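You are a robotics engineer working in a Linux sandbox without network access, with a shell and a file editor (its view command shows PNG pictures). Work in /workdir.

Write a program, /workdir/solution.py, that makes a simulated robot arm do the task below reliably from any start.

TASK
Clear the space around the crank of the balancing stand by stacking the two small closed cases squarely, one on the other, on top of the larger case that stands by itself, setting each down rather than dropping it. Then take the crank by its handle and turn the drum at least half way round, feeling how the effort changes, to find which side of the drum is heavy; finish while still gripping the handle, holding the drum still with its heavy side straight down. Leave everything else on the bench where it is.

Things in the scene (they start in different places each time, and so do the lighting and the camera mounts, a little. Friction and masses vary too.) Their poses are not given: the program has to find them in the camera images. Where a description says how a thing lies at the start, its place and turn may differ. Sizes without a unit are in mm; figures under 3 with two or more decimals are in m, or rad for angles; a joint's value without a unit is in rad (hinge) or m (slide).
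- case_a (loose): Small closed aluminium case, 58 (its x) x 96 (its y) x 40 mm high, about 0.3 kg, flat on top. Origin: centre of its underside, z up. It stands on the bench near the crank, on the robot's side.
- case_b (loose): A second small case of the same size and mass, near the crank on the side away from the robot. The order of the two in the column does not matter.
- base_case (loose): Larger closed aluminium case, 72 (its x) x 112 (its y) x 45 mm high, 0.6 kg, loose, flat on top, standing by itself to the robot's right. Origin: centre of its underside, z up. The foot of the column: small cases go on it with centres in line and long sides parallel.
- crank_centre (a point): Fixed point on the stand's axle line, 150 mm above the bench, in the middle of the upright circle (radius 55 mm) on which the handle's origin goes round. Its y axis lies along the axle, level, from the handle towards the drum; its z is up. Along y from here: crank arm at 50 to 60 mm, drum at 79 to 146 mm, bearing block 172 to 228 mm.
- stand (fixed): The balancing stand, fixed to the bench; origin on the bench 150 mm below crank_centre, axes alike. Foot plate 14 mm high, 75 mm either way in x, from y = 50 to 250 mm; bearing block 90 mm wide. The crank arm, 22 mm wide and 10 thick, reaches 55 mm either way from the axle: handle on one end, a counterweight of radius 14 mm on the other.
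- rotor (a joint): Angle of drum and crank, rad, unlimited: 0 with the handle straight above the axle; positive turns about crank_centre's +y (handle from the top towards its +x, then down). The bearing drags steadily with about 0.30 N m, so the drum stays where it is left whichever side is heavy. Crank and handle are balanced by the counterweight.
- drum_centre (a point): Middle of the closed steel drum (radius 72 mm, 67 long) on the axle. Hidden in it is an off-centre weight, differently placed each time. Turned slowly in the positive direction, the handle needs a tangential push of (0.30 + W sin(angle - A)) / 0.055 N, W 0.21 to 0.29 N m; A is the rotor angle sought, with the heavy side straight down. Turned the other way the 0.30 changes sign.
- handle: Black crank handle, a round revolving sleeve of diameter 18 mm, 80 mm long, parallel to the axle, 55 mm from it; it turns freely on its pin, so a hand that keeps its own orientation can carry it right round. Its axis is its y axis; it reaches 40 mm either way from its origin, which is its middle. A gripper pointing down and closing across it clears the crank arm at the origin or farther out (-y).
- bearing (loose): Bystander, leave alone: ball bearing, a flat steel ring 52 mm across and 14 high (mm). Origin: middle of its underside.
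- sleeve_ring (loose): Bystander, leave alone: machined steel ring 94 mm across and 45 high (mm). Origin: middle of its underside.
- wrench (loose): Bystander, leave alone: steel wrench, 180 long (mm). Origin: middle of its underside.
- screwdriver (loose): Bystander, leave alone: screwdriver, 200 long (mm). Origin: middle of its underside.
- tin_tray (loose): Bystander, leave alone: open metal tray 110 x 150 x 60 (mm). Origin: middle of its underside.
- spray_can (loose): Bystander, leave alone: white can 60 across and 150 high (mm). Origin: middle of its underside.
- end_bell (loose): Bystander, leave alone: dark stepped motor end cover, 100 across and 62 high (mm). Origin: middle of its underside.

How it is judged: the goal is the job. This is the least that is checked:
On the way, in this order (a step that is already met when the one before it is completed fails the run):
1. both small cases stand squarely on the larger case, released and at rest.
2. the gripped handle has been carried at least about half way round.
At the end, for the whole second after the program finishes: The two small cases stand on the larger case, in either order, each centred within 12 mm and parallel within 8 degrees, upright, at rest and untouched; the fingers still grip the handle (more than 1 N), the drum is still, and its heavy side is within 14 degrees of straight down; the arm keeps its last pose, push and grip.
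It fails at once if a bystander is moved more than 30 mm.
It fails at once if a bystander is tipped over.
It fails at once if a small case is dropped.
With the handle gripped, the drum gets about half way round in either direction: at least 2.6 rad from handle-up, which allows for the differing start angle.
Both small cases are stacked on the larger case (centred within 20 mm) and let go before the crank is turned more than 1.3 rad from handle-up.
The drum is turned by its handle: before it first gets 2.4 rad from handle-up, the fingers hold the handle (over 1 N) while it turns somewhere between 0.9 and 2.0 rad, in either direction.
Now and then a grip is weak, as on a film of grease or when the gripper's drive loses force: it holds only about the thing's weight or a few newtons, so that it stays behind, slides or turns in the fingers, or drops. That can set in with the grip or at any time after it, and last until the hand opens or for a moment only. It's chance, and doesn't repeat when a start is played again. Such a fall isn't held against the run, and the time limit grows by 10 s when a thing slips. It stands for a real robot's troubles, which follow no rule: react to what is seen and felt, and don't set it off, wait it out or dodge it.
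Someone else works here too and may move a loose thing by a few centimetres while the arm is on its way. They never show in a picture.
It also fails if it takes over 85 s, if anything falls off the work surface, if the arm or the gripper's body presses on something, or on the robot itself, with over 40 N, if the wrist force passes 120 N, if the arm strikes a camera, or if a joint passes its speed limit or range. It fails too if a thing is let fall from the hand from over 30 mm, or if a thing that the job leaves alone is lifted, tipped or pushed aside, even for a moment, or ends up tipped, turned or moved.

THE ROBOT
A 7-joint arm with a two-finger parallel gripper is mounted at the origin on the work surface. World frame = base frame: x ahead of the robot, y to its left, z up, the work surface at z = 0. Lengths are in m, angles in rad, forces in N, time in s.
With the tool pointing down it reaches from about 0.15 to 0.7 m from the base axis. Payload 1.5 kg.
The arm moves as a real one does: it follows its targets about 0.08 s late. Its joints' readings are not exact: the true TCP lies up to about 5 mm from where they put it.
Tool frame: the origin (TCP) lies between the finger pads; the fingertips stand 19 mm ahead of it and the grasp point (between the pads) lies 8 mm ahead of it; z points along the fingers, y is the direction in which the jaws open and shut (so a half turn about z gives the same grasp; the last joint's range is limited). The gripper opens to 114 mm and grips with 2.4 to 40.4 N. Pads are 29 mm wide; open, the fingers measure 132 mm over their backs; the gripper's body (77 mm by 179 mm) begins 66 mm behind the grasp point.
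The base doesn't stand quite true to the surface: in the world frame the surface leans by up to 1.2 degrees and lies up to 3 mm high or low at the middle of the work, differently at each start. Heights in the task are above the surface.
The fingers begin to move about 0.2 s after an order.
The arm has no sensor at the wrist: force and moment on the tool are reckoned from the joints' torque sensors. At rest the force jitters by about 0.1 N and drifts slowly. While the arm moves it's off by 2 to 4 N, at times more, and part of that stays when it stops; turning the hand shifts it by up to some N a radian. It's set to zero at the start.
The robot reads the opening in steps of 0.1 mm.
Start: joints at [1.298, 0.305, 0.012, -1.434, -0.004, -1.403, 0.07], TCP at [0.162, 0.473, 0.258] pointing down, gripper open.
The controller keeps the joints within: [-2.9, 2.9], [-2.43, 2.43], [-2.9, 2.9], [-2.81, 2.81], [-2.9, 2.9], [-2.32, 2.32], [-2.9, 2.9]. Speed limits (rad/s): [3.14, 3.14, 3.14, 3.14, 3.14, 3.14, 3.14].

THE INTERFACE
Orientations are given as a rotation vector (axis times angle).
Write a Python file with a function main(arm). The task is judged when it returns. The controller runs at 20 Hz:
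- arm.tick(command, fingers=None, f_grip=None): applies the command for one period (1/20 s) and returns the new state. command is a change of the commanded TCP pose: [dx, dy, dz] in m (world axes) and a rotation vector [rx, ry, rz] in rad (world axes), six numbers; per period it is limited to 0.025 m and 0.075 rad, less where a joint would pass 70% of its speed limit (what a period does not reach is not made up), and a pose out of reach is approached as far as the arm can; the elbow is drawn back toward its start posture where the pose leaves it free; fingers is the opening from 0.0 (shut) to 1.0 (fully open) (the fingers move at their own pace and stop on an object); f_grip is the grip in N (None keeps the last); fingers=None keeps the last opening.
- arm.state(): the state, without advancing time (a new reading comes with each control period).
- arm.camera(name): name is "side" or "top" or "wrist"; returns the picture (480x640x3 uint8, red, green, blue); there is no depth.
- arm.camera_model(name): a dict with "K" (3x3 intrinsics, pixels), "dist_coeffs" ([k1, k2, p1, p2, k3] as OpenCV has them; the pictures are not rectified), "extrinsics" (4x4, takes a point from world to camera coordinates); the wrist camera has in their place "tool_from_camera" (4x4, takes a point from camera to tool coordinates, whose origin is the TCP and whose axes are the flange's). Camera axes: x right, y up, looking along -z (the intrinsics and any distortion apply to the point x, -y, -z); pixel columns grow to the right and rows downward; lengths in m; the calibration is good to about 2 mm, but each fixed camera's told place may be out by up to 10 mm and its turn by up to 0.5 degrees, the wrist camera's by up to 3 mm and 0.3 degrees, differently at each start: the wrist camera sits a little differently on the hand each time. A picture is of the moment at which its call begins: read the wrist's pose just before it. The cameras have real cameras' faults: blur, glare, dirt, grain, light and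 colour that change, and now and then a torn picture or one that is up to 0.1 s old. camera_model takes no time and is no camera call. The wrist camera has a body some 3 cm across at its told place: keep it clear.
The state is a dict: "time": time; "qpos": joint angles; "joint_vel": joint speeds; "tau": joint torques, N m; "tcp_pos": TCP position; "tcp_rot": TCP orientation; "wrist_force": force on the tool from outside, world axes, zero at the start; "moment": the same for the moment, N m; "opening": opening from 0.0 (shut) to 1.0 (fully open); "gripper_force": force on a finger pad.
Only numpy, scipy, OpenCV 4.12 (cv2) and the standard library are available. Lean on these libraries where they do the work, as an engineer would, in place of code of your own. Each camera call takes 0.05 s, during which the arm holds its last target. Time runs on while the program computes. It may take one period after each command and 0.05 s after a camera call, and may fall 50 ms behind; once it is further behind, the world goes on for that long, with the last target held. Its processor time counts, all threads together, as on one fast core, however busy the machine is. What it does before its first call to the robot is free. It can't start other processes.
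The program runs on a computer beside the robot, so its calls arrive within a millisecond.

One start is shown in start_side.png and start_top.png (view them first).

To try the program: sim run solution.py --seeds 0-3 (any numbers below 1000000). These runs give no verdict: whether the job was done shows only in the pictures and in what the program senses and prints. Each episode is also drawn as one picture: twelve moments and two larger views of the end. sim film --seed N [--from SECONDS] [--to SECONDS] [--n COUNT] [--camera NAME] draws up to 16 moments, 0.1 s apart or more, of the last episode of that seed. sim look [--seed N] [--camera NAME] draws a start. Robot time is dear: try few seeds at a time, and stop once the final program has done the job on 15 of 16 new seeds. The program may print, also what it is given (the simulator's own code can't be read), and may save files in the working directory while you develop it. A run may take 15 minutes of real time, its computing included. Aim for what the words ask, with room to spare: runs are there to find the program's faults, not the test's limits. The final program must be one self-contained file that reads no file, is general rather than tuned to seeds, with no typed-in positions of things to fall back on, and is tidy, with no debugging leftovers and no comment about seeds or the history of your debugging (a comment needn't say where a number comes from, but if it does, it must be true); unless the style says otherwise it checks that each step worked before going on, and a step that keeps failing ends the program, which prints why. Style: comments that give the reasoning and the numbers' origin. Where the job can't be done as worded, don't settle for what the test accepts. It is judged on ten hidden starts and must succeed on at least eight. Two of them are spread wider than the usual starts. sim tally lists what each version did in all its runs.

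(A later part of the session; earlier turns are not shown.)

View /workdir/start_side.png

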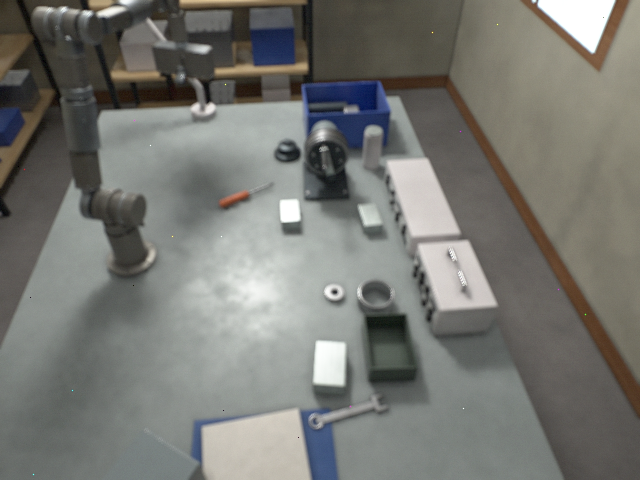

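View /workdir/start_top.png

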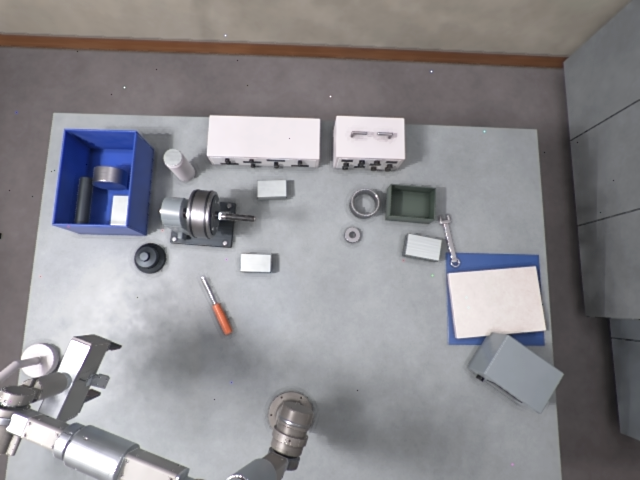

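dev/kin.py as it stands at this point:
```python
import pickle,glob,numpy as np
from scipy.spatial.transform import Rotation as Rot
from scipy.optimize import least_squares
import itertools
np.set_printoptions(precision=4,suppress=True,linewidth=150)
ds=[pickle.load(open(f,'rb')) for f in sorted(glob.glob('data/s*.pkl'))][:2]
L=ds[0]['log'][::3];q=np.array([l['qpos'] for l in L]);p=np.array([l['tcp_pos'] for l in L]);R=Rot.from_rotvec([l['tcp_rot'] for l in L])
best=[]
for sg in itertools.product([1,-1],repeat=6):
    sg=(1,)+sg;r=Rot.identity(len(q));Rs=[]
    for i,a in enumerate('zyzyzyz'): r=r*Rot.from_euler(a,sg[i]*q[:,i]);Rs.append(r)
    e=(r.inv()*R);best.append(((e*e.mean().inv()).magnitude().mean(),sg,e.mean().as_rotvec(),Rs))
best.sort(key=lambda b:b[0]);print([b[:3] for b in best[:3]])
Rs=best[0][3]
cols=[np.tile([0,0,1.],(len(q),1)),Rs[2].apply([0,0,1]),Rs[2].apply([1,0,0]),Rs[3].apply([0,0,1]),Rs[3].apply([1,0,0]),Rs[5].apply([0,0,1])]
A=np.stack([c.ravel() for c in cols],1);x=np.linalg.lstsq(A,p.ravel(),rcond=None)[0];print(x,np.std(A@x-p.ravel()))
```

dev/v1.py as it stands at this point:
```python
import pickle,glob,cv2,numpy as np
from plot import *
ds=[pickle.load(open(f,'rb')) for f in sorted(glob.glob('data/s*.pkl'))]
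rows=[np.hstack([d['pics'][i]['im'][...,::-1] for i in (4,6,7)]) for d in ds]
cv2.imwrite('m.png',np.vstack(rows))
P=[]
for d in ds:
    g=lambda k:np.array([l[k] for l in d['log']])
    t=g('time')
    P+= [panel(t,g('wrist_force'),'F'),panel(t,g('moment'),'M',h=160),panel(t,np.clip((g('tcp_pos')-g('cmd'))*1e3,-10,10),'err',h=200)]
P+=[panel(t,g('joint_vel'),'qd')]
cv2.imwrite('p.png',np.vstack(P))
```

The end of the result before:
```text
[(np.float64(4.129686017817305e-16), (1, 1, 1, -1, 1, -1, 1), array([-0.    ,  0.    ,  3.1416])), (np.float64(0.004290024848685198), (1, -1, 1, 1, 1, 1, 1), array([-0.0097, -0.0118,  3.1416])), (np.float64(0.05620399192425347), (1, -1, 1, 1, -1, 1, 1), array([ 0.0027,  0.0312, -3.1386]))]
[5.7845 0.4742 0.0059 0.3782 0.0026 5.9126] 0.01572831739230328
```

```bash
cd /workdir; cat >> dev/kin.py <<'E'
names=['z0','z2','x2','y2','z4','x4','y4','y1','y3','x5','y5','z5','x6','y6']
E=dict(x=[1,0,0],y=[0,1,0],z=[0,0,1])
cols=[np.tile([0,0,1.],(len(q),1))]+[Rs[int(n[1])].apply(E[n[0]]) for n in names[1:]]
A=np.stack([c.ravel() for c in cols],1);x=np.linalg.lstsq(A,p.ravel(),rcond=None)[0];print(dict(zip(names,x.round(4).tolist())),np.std(A@x-p.ravel()))
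E
python3 dev/kin.py
```

```text
[(np.float64(4.129686017817305e-16), (1, 1, 1, -1, 1, -1, 1), array([-0.    ,  0.    ,  3.1416])), (np.float64(0.004290024848685198), (1, -1, 1, 1, 1, 1, 1), array([-0.0097, -0.0118,  3.1416])), (np.float64(0.05620399192425347), (1, -1, 1, 1, -1, 1, 1), array([ 0.0027,  0.0312, -3.1386]))]
[5.7845 0.4742 0.0059 0.3782 0.0026 5.9126] 0.01572831739230328
{'z0': 0.202, 'z2': 0.4384, 'x2': 0.0, 'y2': -0.0281, 'z4': 0.3718, 'x4': 0.0, 'y4': -0.0173, 'y1': 0.0577, 'y3': -0.0281, 'x5': -0.0, 'y5': -0.0174, 'z5': 0.3003, 'x6': -0.0, 'y6': -0.0} 8.681222289052674e-16
```

```bash
cd /workdir; cat > dev/per.py <<'E'
import cv2, numpy as np
from scipy.spatial.transform import Rotation as Rot
cv2.setNumThreads(1)
SMALL=(0.058,0.096,0.040); LARGE=(0.072,0.112,0.045)
def rot2(a):
    c,s=np.cos(a),np.sin(a); return np.array([[c,-s],[s,c]])
class View:
    def __init__(self,rgb,model,E,mask=None):
        K=np.array(model['K'])
        self.rgb=cv2.undistort(rgb,K,np.array(model['dist_coeffs']))
        g=cv2.medianBlur(cv2.cvtColor(self.rgb,cv2.COLOR_RGB2GRAY),3)
        self.grey=g.astype(np.float32)
        self.P=K@np.diag([1,-1,-1.])@E[:3]
        self.eye=np.linalg.inv(E)[:3,3]
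        self.mask=np.ones(g.shape,np.uint8)
    def project(self,p):
        u=p@self.P[:,:3].T+self.P[:,3]; return u[...,:2]/u[...,2:]
def edge_maps(v,c,yaw,z,n,res):
    G=np.zeros((4,3));G[:2,:2]=rot2(yaw)*res;G[:2,2]=c-G[:2,:2]@[n,n];G[2:,2]=z,1
    H=v.P@G
    im=cv2.warpPerspective(v.grey,H,(2*n+1,)*2,flags=cv2.INTER_LINEAR|cv2.WARP_INVERSE_MAP,borderMode=cv2.BORDER_REPLICATE)
    gx=cv2.Sobel(im,-1,1,0,scale=1/8);gy=cv2.Sobel(im,-1,0,1,scale=1/8)
    peak=cv2.dilate(cv2.magnitude(gx,gy),np.ones((3,3)))+2.0
    return gx/peak,gy/peak
def side(maps,x0,y0,x1,y1,res,m,n):
    g=maps[0] if x0==x1 else maps[1]
    b=cv2.blur(g,(int(abs(x1-x0)/res)|1,int(abs(y1-y0)/res)|1))
    return cv2.getRectSubPix(b,(2*m+1,)*2,(n+(x0+x1)/2/res,n+(y0+y1)/2/res))
def peaks(stack,yaws,c,res,k,sep):
    best=stack.max(0);arg=stack.argmax(0);m=best.shape[0]//2
    return best
def search(v,c,span,yaws,res,score,k,sep,ok=None):
    m=int(span/res);out=[]
    for yaw in yaws:
        s=score(v,c,yaw,m,res)
        ii,jj=np.nonzero((s>=cv2.dilate(s,np.ones((9,9))))&(s>0.5*s.max()))
        xy=c+(np.c_[jj,ii]-m)*res@rot2(yaw).T
        out.append(np.c_[xy,np.full(len(ii),yaw),s[ii,jj]])
    out=np.vstack(out)
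    if ok: out=out[ok(out)]
    found=[]
    while len(out) and len(found)<k:
        b=out[out[:,3].argmax()];found.append(b);out=out[np.hypot(*(out[:,:2]-b[:2]).T)>sep]
    return found
def case_score(size,z):
    a,b=size[0]/2,size[1]/2
    def f(v,c,yaw,m,res):
        n=m+int(b/res)+3;M=edge_maps(v,c,yaw,z,n,res);s=1
        for sg in (1,-1):
            for r in (side(M,sg*a,-b*.9,sg*a,b*.9,res,m,n),side(M,-a*.9,sg*b,a*.9,sg*b,res,m,n)):
                s=s*(np.maximum(-sg*r,0.6*sg*r)+0.1)
        return np.sqrt(np.sqrt(s))-0.1
    return f
def stand_score(v,c,yaw,m,res):
    n=m+int(.25/res)+3
    M=edge_maps(v,c,yaw,0.010,n,res)
    near=-side(M,-.075,.055,-.075,.245,res,m,n)
    front=-side(M,-.07,.05,.0,.05,res,m,n)
    M=edge_maps(v,c,yaw,0.203,n,res)
    bar=np.minimum(-side(M,-.009,-.038,-.009,.03,res,m,n),side(M,.009,-.038,.009,.03,res,m,n))
    bar=cv2.dilate(bar,np.ones((1,int(.07/res)|1)))
    drum=cv2.dilate(side([None,abs(M[1])],-.035,.085,.035,.085,res,m,n),np.ones((3,1)))*cv2.dilate(side([None,abs(M[1])],-.035,.14,.035,.14,res,m,n),np.ones((3,1)))
    return np.cbrt(np.maximum(near,0)*np.maximum(front+.2,0)*np.maximum(bar,0))
E
cat > dev/t1.py <<'E'
import pickle,glob,time
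from per import *
np.set_printoptions(precision=3,suppress=True,linewidth=170)
d=pickle.load(open(sorted(glob.glob('data/s*.pkl'))[1],'rb'));m=d['models']['top']
def rect(v,im,p,x0,y0,x1,y1,z,col):
    q=np.array([[x0,y0],[x1,y0],[x1,y1],[x0,y1]])@rot2(p[2]).T+p[:2]
    cv2.polylines(im,[(v.project(np.c_[q,[z]*4])*16).astype(np.int32)],True,col,1,cv2.LINE_AA,4)
ims=[]
for s in range(1,61):
    v=View(cv2.imread(f'looks/top_{s}.png'),m,m['extrinsics']);t=time.time()
    st=search(v,np.array([.52,.12]),.27,np.radians(np.arange(-60,61,3)),.003,stand_score,2,.06);t1=time.time()
    S=st[0];yaws=np.radians(np.arange(-90,90,5))
    cs=[search(v,S[:2]+rot2(S[2])@[sg*.14,-.04],.1,yaws,.003,case_score(SMALL,.04),2,.04) for sg in (-1,1)]
    bs=search(v,np.array([.5,-.25]),.28,yaws,.003,case_score(LARGE,.045),3,.04)
    rel=lambda p:np.r_[rot2(-S[2])@(p[:2]-S[:2]),p[2]-S[2],p[3]]
    print(s,S,f'{st[-1][3]:.2f}','A',rel(cs[0][0]),f'{cs[0][-1][3]:.2f}','B',rel(cs[1][0]),f'{cs[1][-1][3]:.2f} r{np.hypot(*cs[1][0][:2]):.3f} x{cs[1][0][0]:.3f}',bs[0],f'{bs[1][3]:.2f}')
    im=v.rgb.copy();rect(v,im,S,-.075,.05,.075,.25,.014,(0,0,255))
    for c in cs:rect(v,im,c[0],-.029,-.048,.029,.048,.04,(0,255,0))
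    rect(v,im,bs[0],-.036,-.056,.036,.056,.045,(255,0,0));im=im[140:330,140:460].copy();cv2.putText(im,str(s),(2,15),0,.5,(0,0,255));ims.append(im)
print(t1-t,time.time()-t1)
cv2.imwrite('m.png',np.vstack([np.hstack(ims[i:i+6]) for i in range(0,60,6)]))
E
python3 dev/t1.py
```

View /workdir/m.png

```text
1 [0.505 0.153 0.524 0.818] 0.57 A [-0.125 -0.044 -0.087  0.723] 0.35 B [ 0.122 -0.07   0.     0.835] 0.35 r0.663 x0.645 [ 0.572 -0.347  0.175  0.882] 0.50
2 [0.586 0.11  0.314 0.824] 0.60 A [-0.12  -0.035 -0.227  0.785] 0.33 B [ 0.128 -0.038 -0.14   0.815] 0.34 r0.729 x0.720 [ 0.478 -0.162  0.349  0.786] 0.51
3 [ 0.602  0.023 -0.052  0.87 ] 0.64 A [-0.127 -0.049 -0.209  0.798] 0.34 B [ 0.129 -0.065  0.052  0.808] 0.38 r0.729 x0.728 [ 0.487 -0.242  0.785  0.81 ] 0.53
4 [ 0.583  0.082 -0.209  0.799] 0.54 A [-0.114 -0.05  -0.14   0.676] 0.34 B [ 0.131 -0.037  0.035  0.703] 0.41 r0.703 x0.703 [ 0.471 -0.325  0.175  0.795] 0.46
5 [0.568 0.176 0.105 0.723] 0.60 A [-0.133 -0.048 -0.279  0.829] 0.40 B [ 0.118 -0.03  -0.192  0.816] 0.32 r0.707 x0.688 [ 0.623 -0.24   0.175  0.863] 0.46
6 [ 0.555 -0.008 -0.052  0.82 ] 0.54 A [-0.116 -0.044 -0.035  0.776] 0.32 B [ 0.133 -0.063  0.227  0.825] 0.37 r0.689 x0.685 [ 0.544 -0.223  0.436  0.84 ] 0.48
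7 [ 0.609 -0.034 -0.262  0.845] 0.55 A [-0.127 -0.026  0.175  0.863] 0.34 B [ 0.129 -0.05  -0.175  0.852] 0.44 r0.730 x0.721 [ 0.419 -0.348 -0.349  0.85 ] 0.51
8 [0.591 0.111 0.262 0.917] 0.52 A [-0.123 -0.051 -0.087  0.823] 0.33 B [ 0.124 -0.048 -0.087  0.87 ] 0.32 r0.730 x0.723 [ 0.415 -0.276 -0.436  0.875] 0.55
9 [ 0.573 -0.053 -0.262  0.868] 0.48 A [-0.115 -0.027  0.262  0.806] 0.36 B [ 0.127 -0.044 -0.175  0.876] 0.35 r0.696 x0.685 [ 0.525 -0.229  0.611  0.791] 0.55
10 [0.593 0.074 0.419 0.907] 0.58 A [-0.127 -0.062  0.192  0.772] 0.39 B [ 0.126 -0.03  -0.07   0.768] 0.49 r0.727 x0.720 [ 0.617 -0.184  0.785  0.788] 0.49
11 [ 0.56  -0.083 -0.052  0.877] 0.54 A [-0.053 -0.07   1.012  0.316] 0.31 B [ 0.122 -0.045 -0.035  0.623] 0.27 r0.693 x0.680 [ 0.465 -0.44   0.087  0.534] 0.41
12 [0.564 0.134 0.052 0.875] 0.58 A [-0.12  -0.067 -0.14   0.83 ] 0.38 B [ 0.134 -0.028  0.035  0.818] 0.40 r0.708 x0.699 [ 0.459 -0.363  0.262  0.795] 0.62
13 [ 0.549  0.157 -0.209  0.595] 0.56 A [-0.127 -0.009 -0.227  0.85 ] 0.32 B [ 0.13  -0.008  0.209  0.799] 0.36 r0.686 x0.675 [ 0.585 -0.209  0.262  0.821] 0.49
14 [ 0.629  0.036 -0.367  0.848] 0.56 A [-0.114 -0.042  0.279  0.789] 0.35 B [ 0.143 -0.043 -0.07   0.872] 0.46 r0.749 x0.747 [ 0.405 -0.234 -0.262  0.773] 0.53
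15 [0.585 0.103 0.209 0.842] 0.48 A [-0.12  -0.062 -0.035  0.797] 0.23 B [ 0.129 -0.021  0.227  0.787] 0.32 r0.724 x0.716 [ 0.71  -0.463  0.     0.803] 0.76
16 [ 0.556 -0.106  0.209  0.896] 0.49 A [-0.124 -0.065  0.14   0.798] 0.34 B [ 0.121 -0.034  0.14   0.775] 0.38 r0.690 x0.681 [ 0.402 -0.383  0.175  0.807] 0.65
17 [ 0.569 -0.147 -0.471  0.925] 0.50 A [-0.124 -0.054  0.035  0.826] 0.37 B [ 0.132 -0.067  0.035  0.832] 0.38 r0.708 x0.656 [ 0.372 -0.339 -0.96   0.835] 0.55
18 [0.572 0.15  0.471 0.762] 0.56 A [-0.122 -0.036  0.052  0.836] 0.30 B [ 0.123 -0.067  0.14   0.826] 0.40 r0.726 x0.712 [ 0.686 -0.231 -0.175  0.621] 0.46
19 [ 0.549  0.084 -0.105  0.876] 0.51 A [-0.125 -0.037  0.017  0.779] 0.30 B [ 0.125 -0.025  0.017  0.826] 0.26 r0.672 x0.671 [ 0.405 -0.385 -0.524  0.843] 0.60
20 [0.567 0.003 0.314 0.877] 0.53 A [-0.129 -0.065  0.297  0.726] 0.32 B [ 0.123 -0.05  -0.14   0.807] 0.45 r0.700 x0.700 [ 0.601 -0.29   0.175  0.819] 0.58
21 [0.541 0.149 0.105 0.73 ] 0.60 A [-0.116 -0.026 -0.192  0.773] 0.30 B [ 0.142 -0.034  0.157  0.758] 0.36 r0.698 x0.686 [ 0.534 -0.274  0.436  0.751] 0.55
22 [ 0.573 -0.098  0.105  0.858] 0.49 A [-0.124 -0.025  0.157  0.85 ] 0.43 B [ 0.127 -0.044 -0.192  0.794] 0.40 r0.715 x0.704 [ 0.5   -0.311  0.349  0.864] 0.59
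23 [0.582 0.017 0.209 0.823] 0.53 A [-0.115 -0.034 -0.122  0.842] 0.30 B [ 0.137 -0.043 -0.035  0.84 ] 0.34 r0.725 x0.725 [ 0.439 -0.234 -0.262  0.812] 0.64
24 [ 0.596  0.007 -0.367  0.703] 0.55 A [-0.122 -0.043 -0.157  0.802] 0.32 B [ 0.128 -0.033 -0.07   0.872] 0.36 r0.707 x0.704 [ 0.487 -0.357 -0.175  0.809] 0.54
25 [ 0.619 -0.144 -0.419  0.875] 0.47 A [-0.125 -0.059  0.157  0.73 ] 0.38 B [ 0.126 -0.059  0.244  0.859] 0.44 r0.753 x0.710 [ 0.579 -0.258  0.087  0.82 ] 0.46
26 [0.546 0.043 0.367 0.861] 0.56 A [-0.128 -0.039 -0.192  0.772] 0.29 B [ 0.119 -0.065 -0.105  0.76 ] 0.35 r0.681 x0.681 [ 0.568 -0.29   0.175  0.797] 0.45
27 [ 0.578 -0.103 -0.105  0.616] 0.43 A [-0.117 -0.031 -0.157  0.744] 0.40 B [ 0.127 -0.029 -0.157  0.814] 0.40 r0.716 x0.701 [ 0.629 -0.346  0.     0.81 ] 0.47
28 [0.558 0.106 0.367 0.832] 0.46 A [-0.12  -0.03   0.07   0.817] 0.25 B [ 0.129 -0.046  0.244  0.851] 0.29 r0.703 x0.695 [ 0.47  -0.295  0.     0.826] 0.70
29 [0.599 0.023 0.157 0.795] 0.63 A [-0.135 -0.061 -0.07   0.833] 0.40 B [ 0.119 -0.064  0.017  0.892] 0.38 r0.727 x0.727 [ 0.548 -0.237 -0.175  0.79 ] 0.49
30 [0.549 0.143 0.052 0.825] 0.57 A [-0.123 -0.053  0.122  0.804] 0.25 B [ 0.127 -0.054 -0.052  0.816] 0.31 r0.685 x0.679 [ 0.59  -0.35   0.436  0.849] 0.75
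31 [ 0.54  -0.076 -0.052  0.857] 0.49 A [-0.116 -0.07  -0.122  0.725] 0.31 B [ 0.13  -0.049  0.314  0.698] 0.41 r0.680 x0.667 [ 0.41  -0.319 -0.262  0.787] 0.51
32 [0.59  0.14  0.157 0.756] 0.60 A [-0.121 -0.023  0.105  0.83 ] 0.30 B [ 0.134 -0.046  0.017  0.874] 0.36 r0.738 x0.729 [ 0.524 -0.19   0.     0.84 ] 0.43
33 [ 0.624  0.071 -0.314  0.742] 0.52 A [-0.131 -0.049 -0.035  0.874] 0.27 B [ 0.123 -0.049 -0.209  0.838] 0.30 r0.726 x0.726 [ 0.385 -0.378 -0.262  0.872] 0.61
34 [0.592 0.018 0.    0.877] 0.48 A [-0.12  -0.033  0.175  0.813] 0.27 B [ 0.13  -0.026  0.087  0.818] 0.38 r0.722 x0.722 [ 0.485 -0.415  0.     0.918] 0.60
35 [0.547 0.15  0.    0.754] 0.52 A [-0.128 -0.042 -0.175  0.824] 0.38 B [ 0.123 -0.065 -0.175  0.871] 0.37 r0.676 x0.670 [ 0.595 -0.205  0.698  0.828] 0.48
36 [ 0.611  0.06  -0.157  0.81 ] 0.47 A [-0.121 -0.046  0.157  0.83 ] 0.38 B [ 0.128 -0.066 -0.105  0.798] 0.42 r0.728 x0.727 [ 0.529 -0.208  0.175  0.858] 0.52
37 [ 0.602 -0.083 -0.314  0.856] 0.54 A [-0.121 -0.05  -0.209  0.871] 0.32 B [ 0.131 -0.062  0.14   0.864] 0.38 r0.731 x0.708 [ 0.392 -0.305 -0.524  0.881] 0.52
38 [0.529 0.087 0.524 0.823] 0.53 A [-0.119 -0.073  0.     0.814] 0.25 B [ 0.125 -0.056 -0.175  0.793] 0.33 r0.672 x0.665 [ 0.534 -0.328  0.087  0.868] 0.71
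39 [0.57  0.071 0.105 0.746] 0.49 A [-0.127 -0.032 -0.105  0.776] 0.22 B [ 0.125 -0.041  0.07   0.819] 0.31 r0.700 x0.699 [ 0.385 -0.327 -0.087  0.788] 0.68
40 [ 0.538  0.003 -0.471  0.807] 0.58 A [-0.118 -0.029 -0.052  0.759] 0.35 B [ 0.132 -0.03  -0.14   0.816] 0.37 r0.648 x0.642 [ 0.429 -0.241  0.262  0.783] 0.55
41 [0.59  0.038 0.367 0.855] 0.55 A [-0.121 -0.054  0.07   0.878] 0.33 B [ 0.129 -0.045  0.157  0.758] 0.37 r0.728 x0.726 [ 0.464 -0.334  0.611  0.872] 0.62
42 [ 0.6    0.048 -0.105  0.846] 0.60 A [-0.124 -0.028  0.192  0.821] 0.38 B [ 0.13  -0.049  0.279  0.834] 0.44 r0.724 x0.724 [ 0.429 -0.273 -0.611  0.777] 0.54
43 [ 0.605 -0.06  -0.367  0.874] 0.57 A [-0.121 -0.034 -0.157  0.853] 0.29 B [ 0.132 -0.051 -0.157  0.848] 0.37 r0.727 x0.710 [ 0.586 -0.233  0.087  0.837] 0.53
44 [ 0.548 -0.053  0.262  0.749] 0.57 A [-0.124 -0.029 -0.087  0.84 ] 0.36 B [ 0.131 -0.04   0.     0.785] 0.44 r0.687 x0.685 [ 0.539 -0.217  0.     0.788] 0.51
45 [0.552 0.099 0.105 0.785] 0.59 A [-0.122 -0.033  0.07   0.825] 0.30 B [ 0.129 -0.033  0.244  0.845] 0.43 r0.689 x0.684 [ 0.51  -0.254  0.175  0.833] 0.53
46 [ 0.613 -0.042  0.     0.818] 0.53 A [-0.114 -0.069  0.175  0.778] 0.30 B [ 0.133 -0.032  0.087  0.786] 0.43 r0.750 x0.746 [ 0.521 -0.321 -0.087  0.785] 0.49
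47 [ 0.595 -0.008 -0.314  0.814] 0.51 A [-0.114 -0.059  0.227  0.872] 0.32 B [ 0.137 -0.059  0.14   0.837] 0.39 r0.715 x0.707 [ 0.464 -0.226  0.     0.848] 0.48
48 [0.58  0.13  0.367 0.75 ] 0.59 A [-0.128 -0.022 -0.017  0.892] 0.40 B [ 0.124 -0.063 -0.279  0.833] 0.42 r0.728 x0.719 [ 0.642 -0.22   0.349  0.829] 0.48
49 [0.589 0.003 0.    0.814] 0.52 A [-0.126 -0.065  0.175  0.833] 0.36 B [ 0.124 -0.068  0.087  0.864] 0.37 r0.716 x0.713 [ 0.407 -0.277 -0.349  0.827] 0.53
50 [ 0.605  0.074 -0.052  0.87 ] 0.50 A [-0.125 -0.042  0.052  0.868] 0.37 B [ 0.133 -0.058 -0.035  0.859] 0.34 r0.735 x0.735 [ 0.592 -0.328  0.262  0.867] 0.59
51 [ 0.581 -0.033  0.105  0.717] 0.44 A [-0.121 -0.06   0.07   0.78 ] 0.35 B [ 0.126 -0.048  0.157  0.856] 0.40 r0.715 x0.712 [ 0.466 -0.296  0.262  0.81 ] 0.54
52 [ 0.559  0.047 -0.314  0.899] 0.49 A [-0.12  -0.032 -0.209  0.801] 0.26 B [ 0.127 -0.026  0.052  0.817] 0.45 r0.673 x0.673 [ 0.392 -0.275 -0.349  0.814] 0.52
53 [0.598 0.123 0.157 0.883] 0.56 A [-0.131 -0.042  0.105  0.818] 0.24 B [ 0.134 -0.04  -0.07   0.851] 0.30 r0.744 x0.737 [ 0.672 -0.265  0.524  0.826] 0.67
54 [0.564 0.126 0.628 0.928] 0.59 A [-0.132 -0.045 -0.192  0.842] 0.33 B [ 0.127 -0.032  0.07   0.868] 0.47 r0.708 x0.686 [ 0.575 -0.379  0.087  0.839] 0.61
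55 [ 0.635  0.092 -0.367  0.629] 0.59 A [-0.121 -0.019  0.279  0.775] 0.31 B [ 0.123 -0.024  0.105  0.796] 0.36 r0.742 x0.741 [ 0.543 -0.314  0.349  0.79 ] 0.48
56 [0.551 0.046 0.628 0.801] 0.63 A [-0.119 -0.058 -0.017  0.821] 0.35 B [ 0.129 -0.056  0.07   0.824] 0.39 r0.693 x0.689 [ 0.695 -0.223  0.262  0.788] 0.58
57 [0.548 0.036 0.157 0.817] 0.56 A [-0.126 -0.063  0.105  0.848] 0.36 B [ 0.124 -0.057 -0.07   0.835] 0.36 r0.680 x0.680 [ 0.638 -0.259  0.     0.903] 0.51
58 [0.525 0.163 0.471 0.83 ] 0.52 A [-0.118 -0.061 -0.122  0.727] 0.27 B [ 0.124 -0.026 -0.122  0.77 ] 0.37 r0.676 x0.647 [ 0.665 -0.279 -0.175  0.832] 0.48
59 [0.578 0.099 0.157 0.78 ] 0.49 A [-0.12  -0.036 -0.244  0.815] 0.28 B [ 0.133 -0.058 -0.07   0.874] 0.37 r0.721 x0.718 [ 0.479 -0.195 -0.175  0.823] 0.47
60 [0.563 0.04  0.367 0.879] 0.48 A [-0.117 -0.044  0.244  0.766] 0.30 B [ 0.128 -0.053 -0.192  0.8  ] 0.40 r0.703 x0.702 [ 0.423 -0.372 -0.524  0.905] 0.60
0.36724066734313965 0.09843039512634277
```

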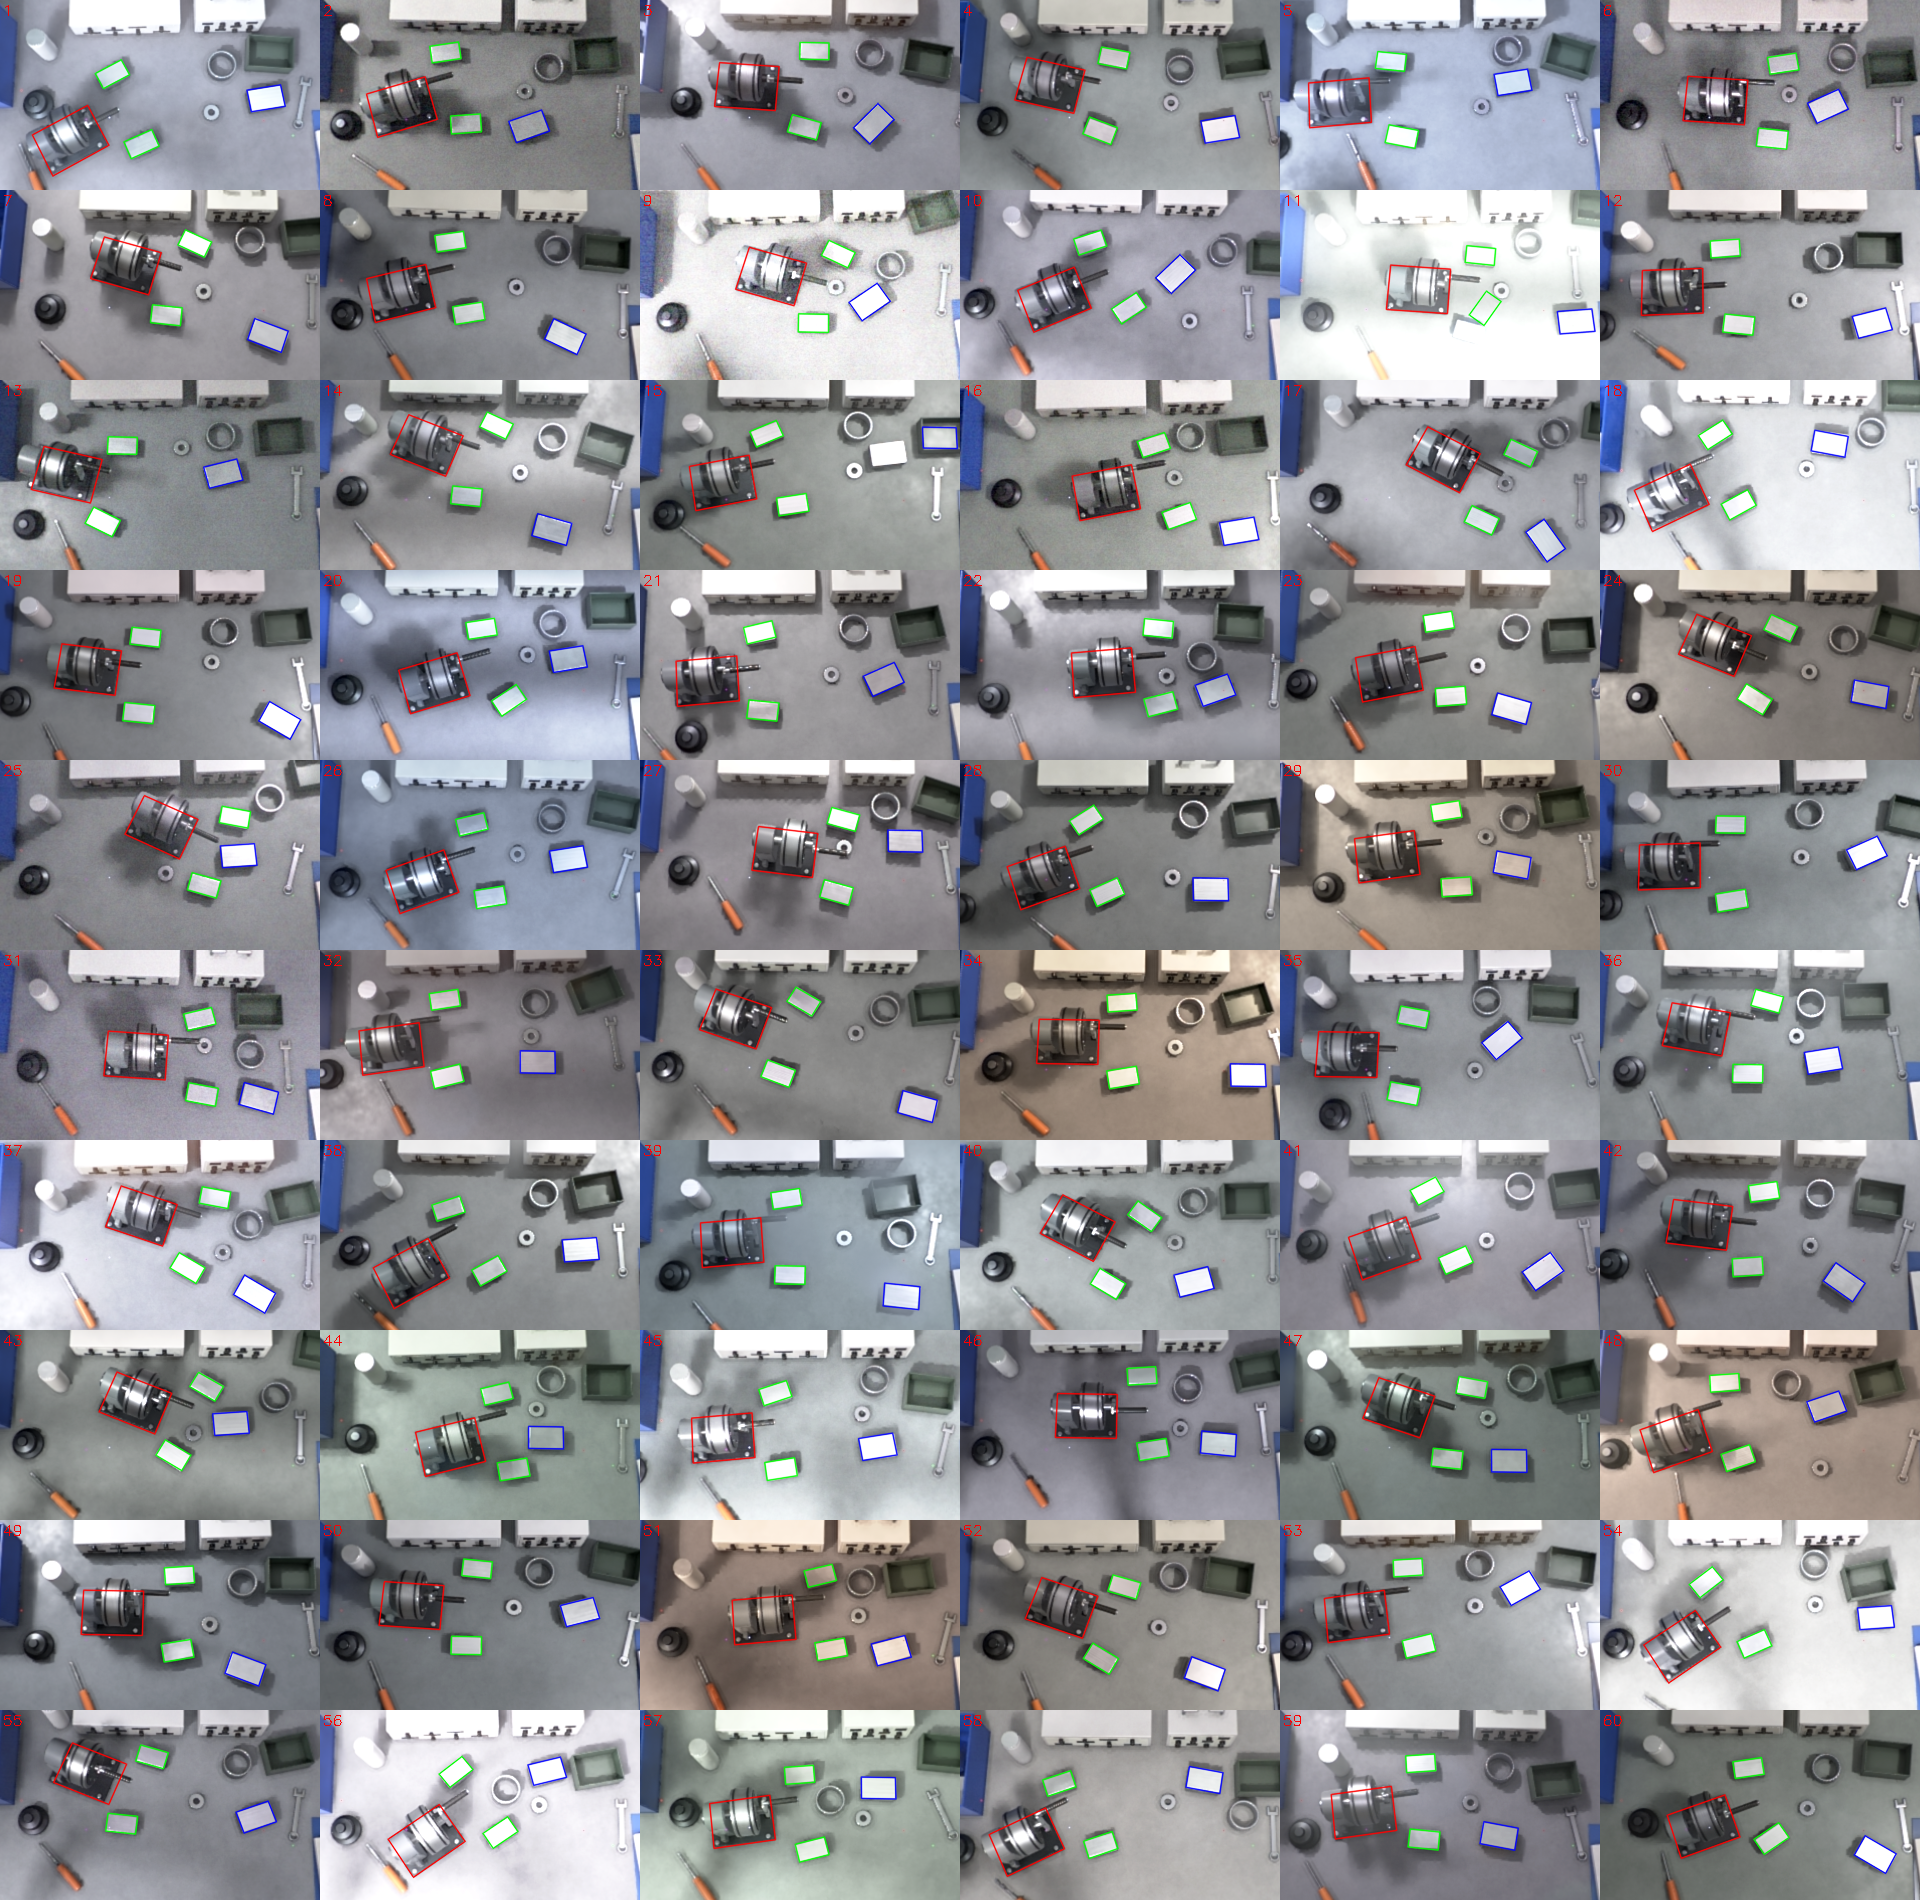

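```bash
cd /workdir; cat > dev/t2.py <<'E'
import pickle,glob,time,itertools
from per import *
np.set_printoptions(precision=3,suppress=True,linewidth=170)
ds=[pickle.load(open(f,'rb')) for f in sorted(glob.glob('data/s*.pkl'))[:2]]
rows=[]
def box(v,im,T,lo,hi,o,k,col):
    C=np.array(list(itertools.product(*zip(lo,hi))));u=(v.project(C@T[:3,:3].T+T[:3,3])-o+.5)*k
    for i in range(8):
        for j in (1,2,4):
            if not i&j: cv2.line(im,tuple(u[i].astype(int).tolist()),tuple(u[i|j].astype(int).tolist()),col,1,cv2.LINE_AA)
for d in ds:
    r=[]
    for i,o in ((0,(0,310)),(1,(110,0)),(1,(350,140))):
        p=d['pics'][i];m=d['models'][p['cam']];v=View(p['im'],m,m['extrinsics'])
        T=np.eye(4);T[:3,:3]=Rot.from_rotvec(p['s']['tcp_rot']).as_matrix();T[:3,3]=p['s']['tcp_pos']
        k=4 if o[0]!=350 else 640/220; n=round(640/k)
        im=cv2.resize(v.rgb[o[1]:o[1]+n,o[0]:o[0]+n,::-1],(640,640),interpolation=2)
        box(v,im,T,(-.0385,-.0895,-.16),(.0385,.0895,-.058),o,k,(0,0,255))
        box(v,im,T,(-.0145,-.066,-.058),(.0145,.066,.019),o,k,(0,255,0))
        box(v,im,T,(.053,-.021,-.161),(.083,.009,-.131),o,k,(255,0,0))
        box(v,im,np.eye(4),(.815,-.07,0),(.95,.3,.085),o,k,(255,0,0))
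        box(v,im,np.eye(4),(.815,-.33,0),(.95,-.12,.085),o,k,(255,0,0))
        r.append(im)
    rows.append(np.hstack(r))
cv2.imwrite('m.png',np.vstack(rows))
m=ds[1]['models']['top'];o=[]
for s in range(1,61):
    v=View(cv2.imread(f'looks/top_{s}.png'),m,m['extrinsics'])
    S=search(v,np.array([.56,.04]),.17,np.radians(np.arange(-42,43,3)),.003,stand_score,2,.06)[0]
    M=edge_maps(v,S[:2],S[2],.2,60,.002);n=60;res=.002
    bar=np.minimum(-side(M,-.009,-.038,-.009,.03,res,25,n),side(M,.009,-.038,.009,.03,res,25,n))[25]
    o.append((int((bar.argmax()-25)*2),s))
print(sorted(o))
E
python3 dev/t2.py
```

View /workdir/m.png

```text
[(-30, 12), (-28, 10), (-28, 54), (-24, 1), (-24, 9), (-24, 60), (-20, 29), (-18, 24), (-18, 50), (-16, 3), (-16, 25), (-16, 42), (-14, 23), (-14, 35), (-14, 55), (-12, 40), (-10, 21), (-8, 15), (-6, 45), (-4, 7), (-4, 8), (-4, 28), (-2, 4), (-2, 19), (-2, 41), (-2, 59), (0, 17), (4, 2), (4, 22), (4, 33), (4, 34), (6, 11), (6, 52), (8, 13), (8, 57), (10, 14), (10, 20), (10, 43), (12, 26), (12, 37), (12, 47), (12, 51), (14, 18), (14, 53), (16, 56), (20, 16), (20, 31), (20, 48), (20, 49), (20, 58), (22, 36), (22, 38), (22, 39), (22, 44), (24, 6), (24, 30), (26, 5), (26, 32), (42, 46), (46, 27)]
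```

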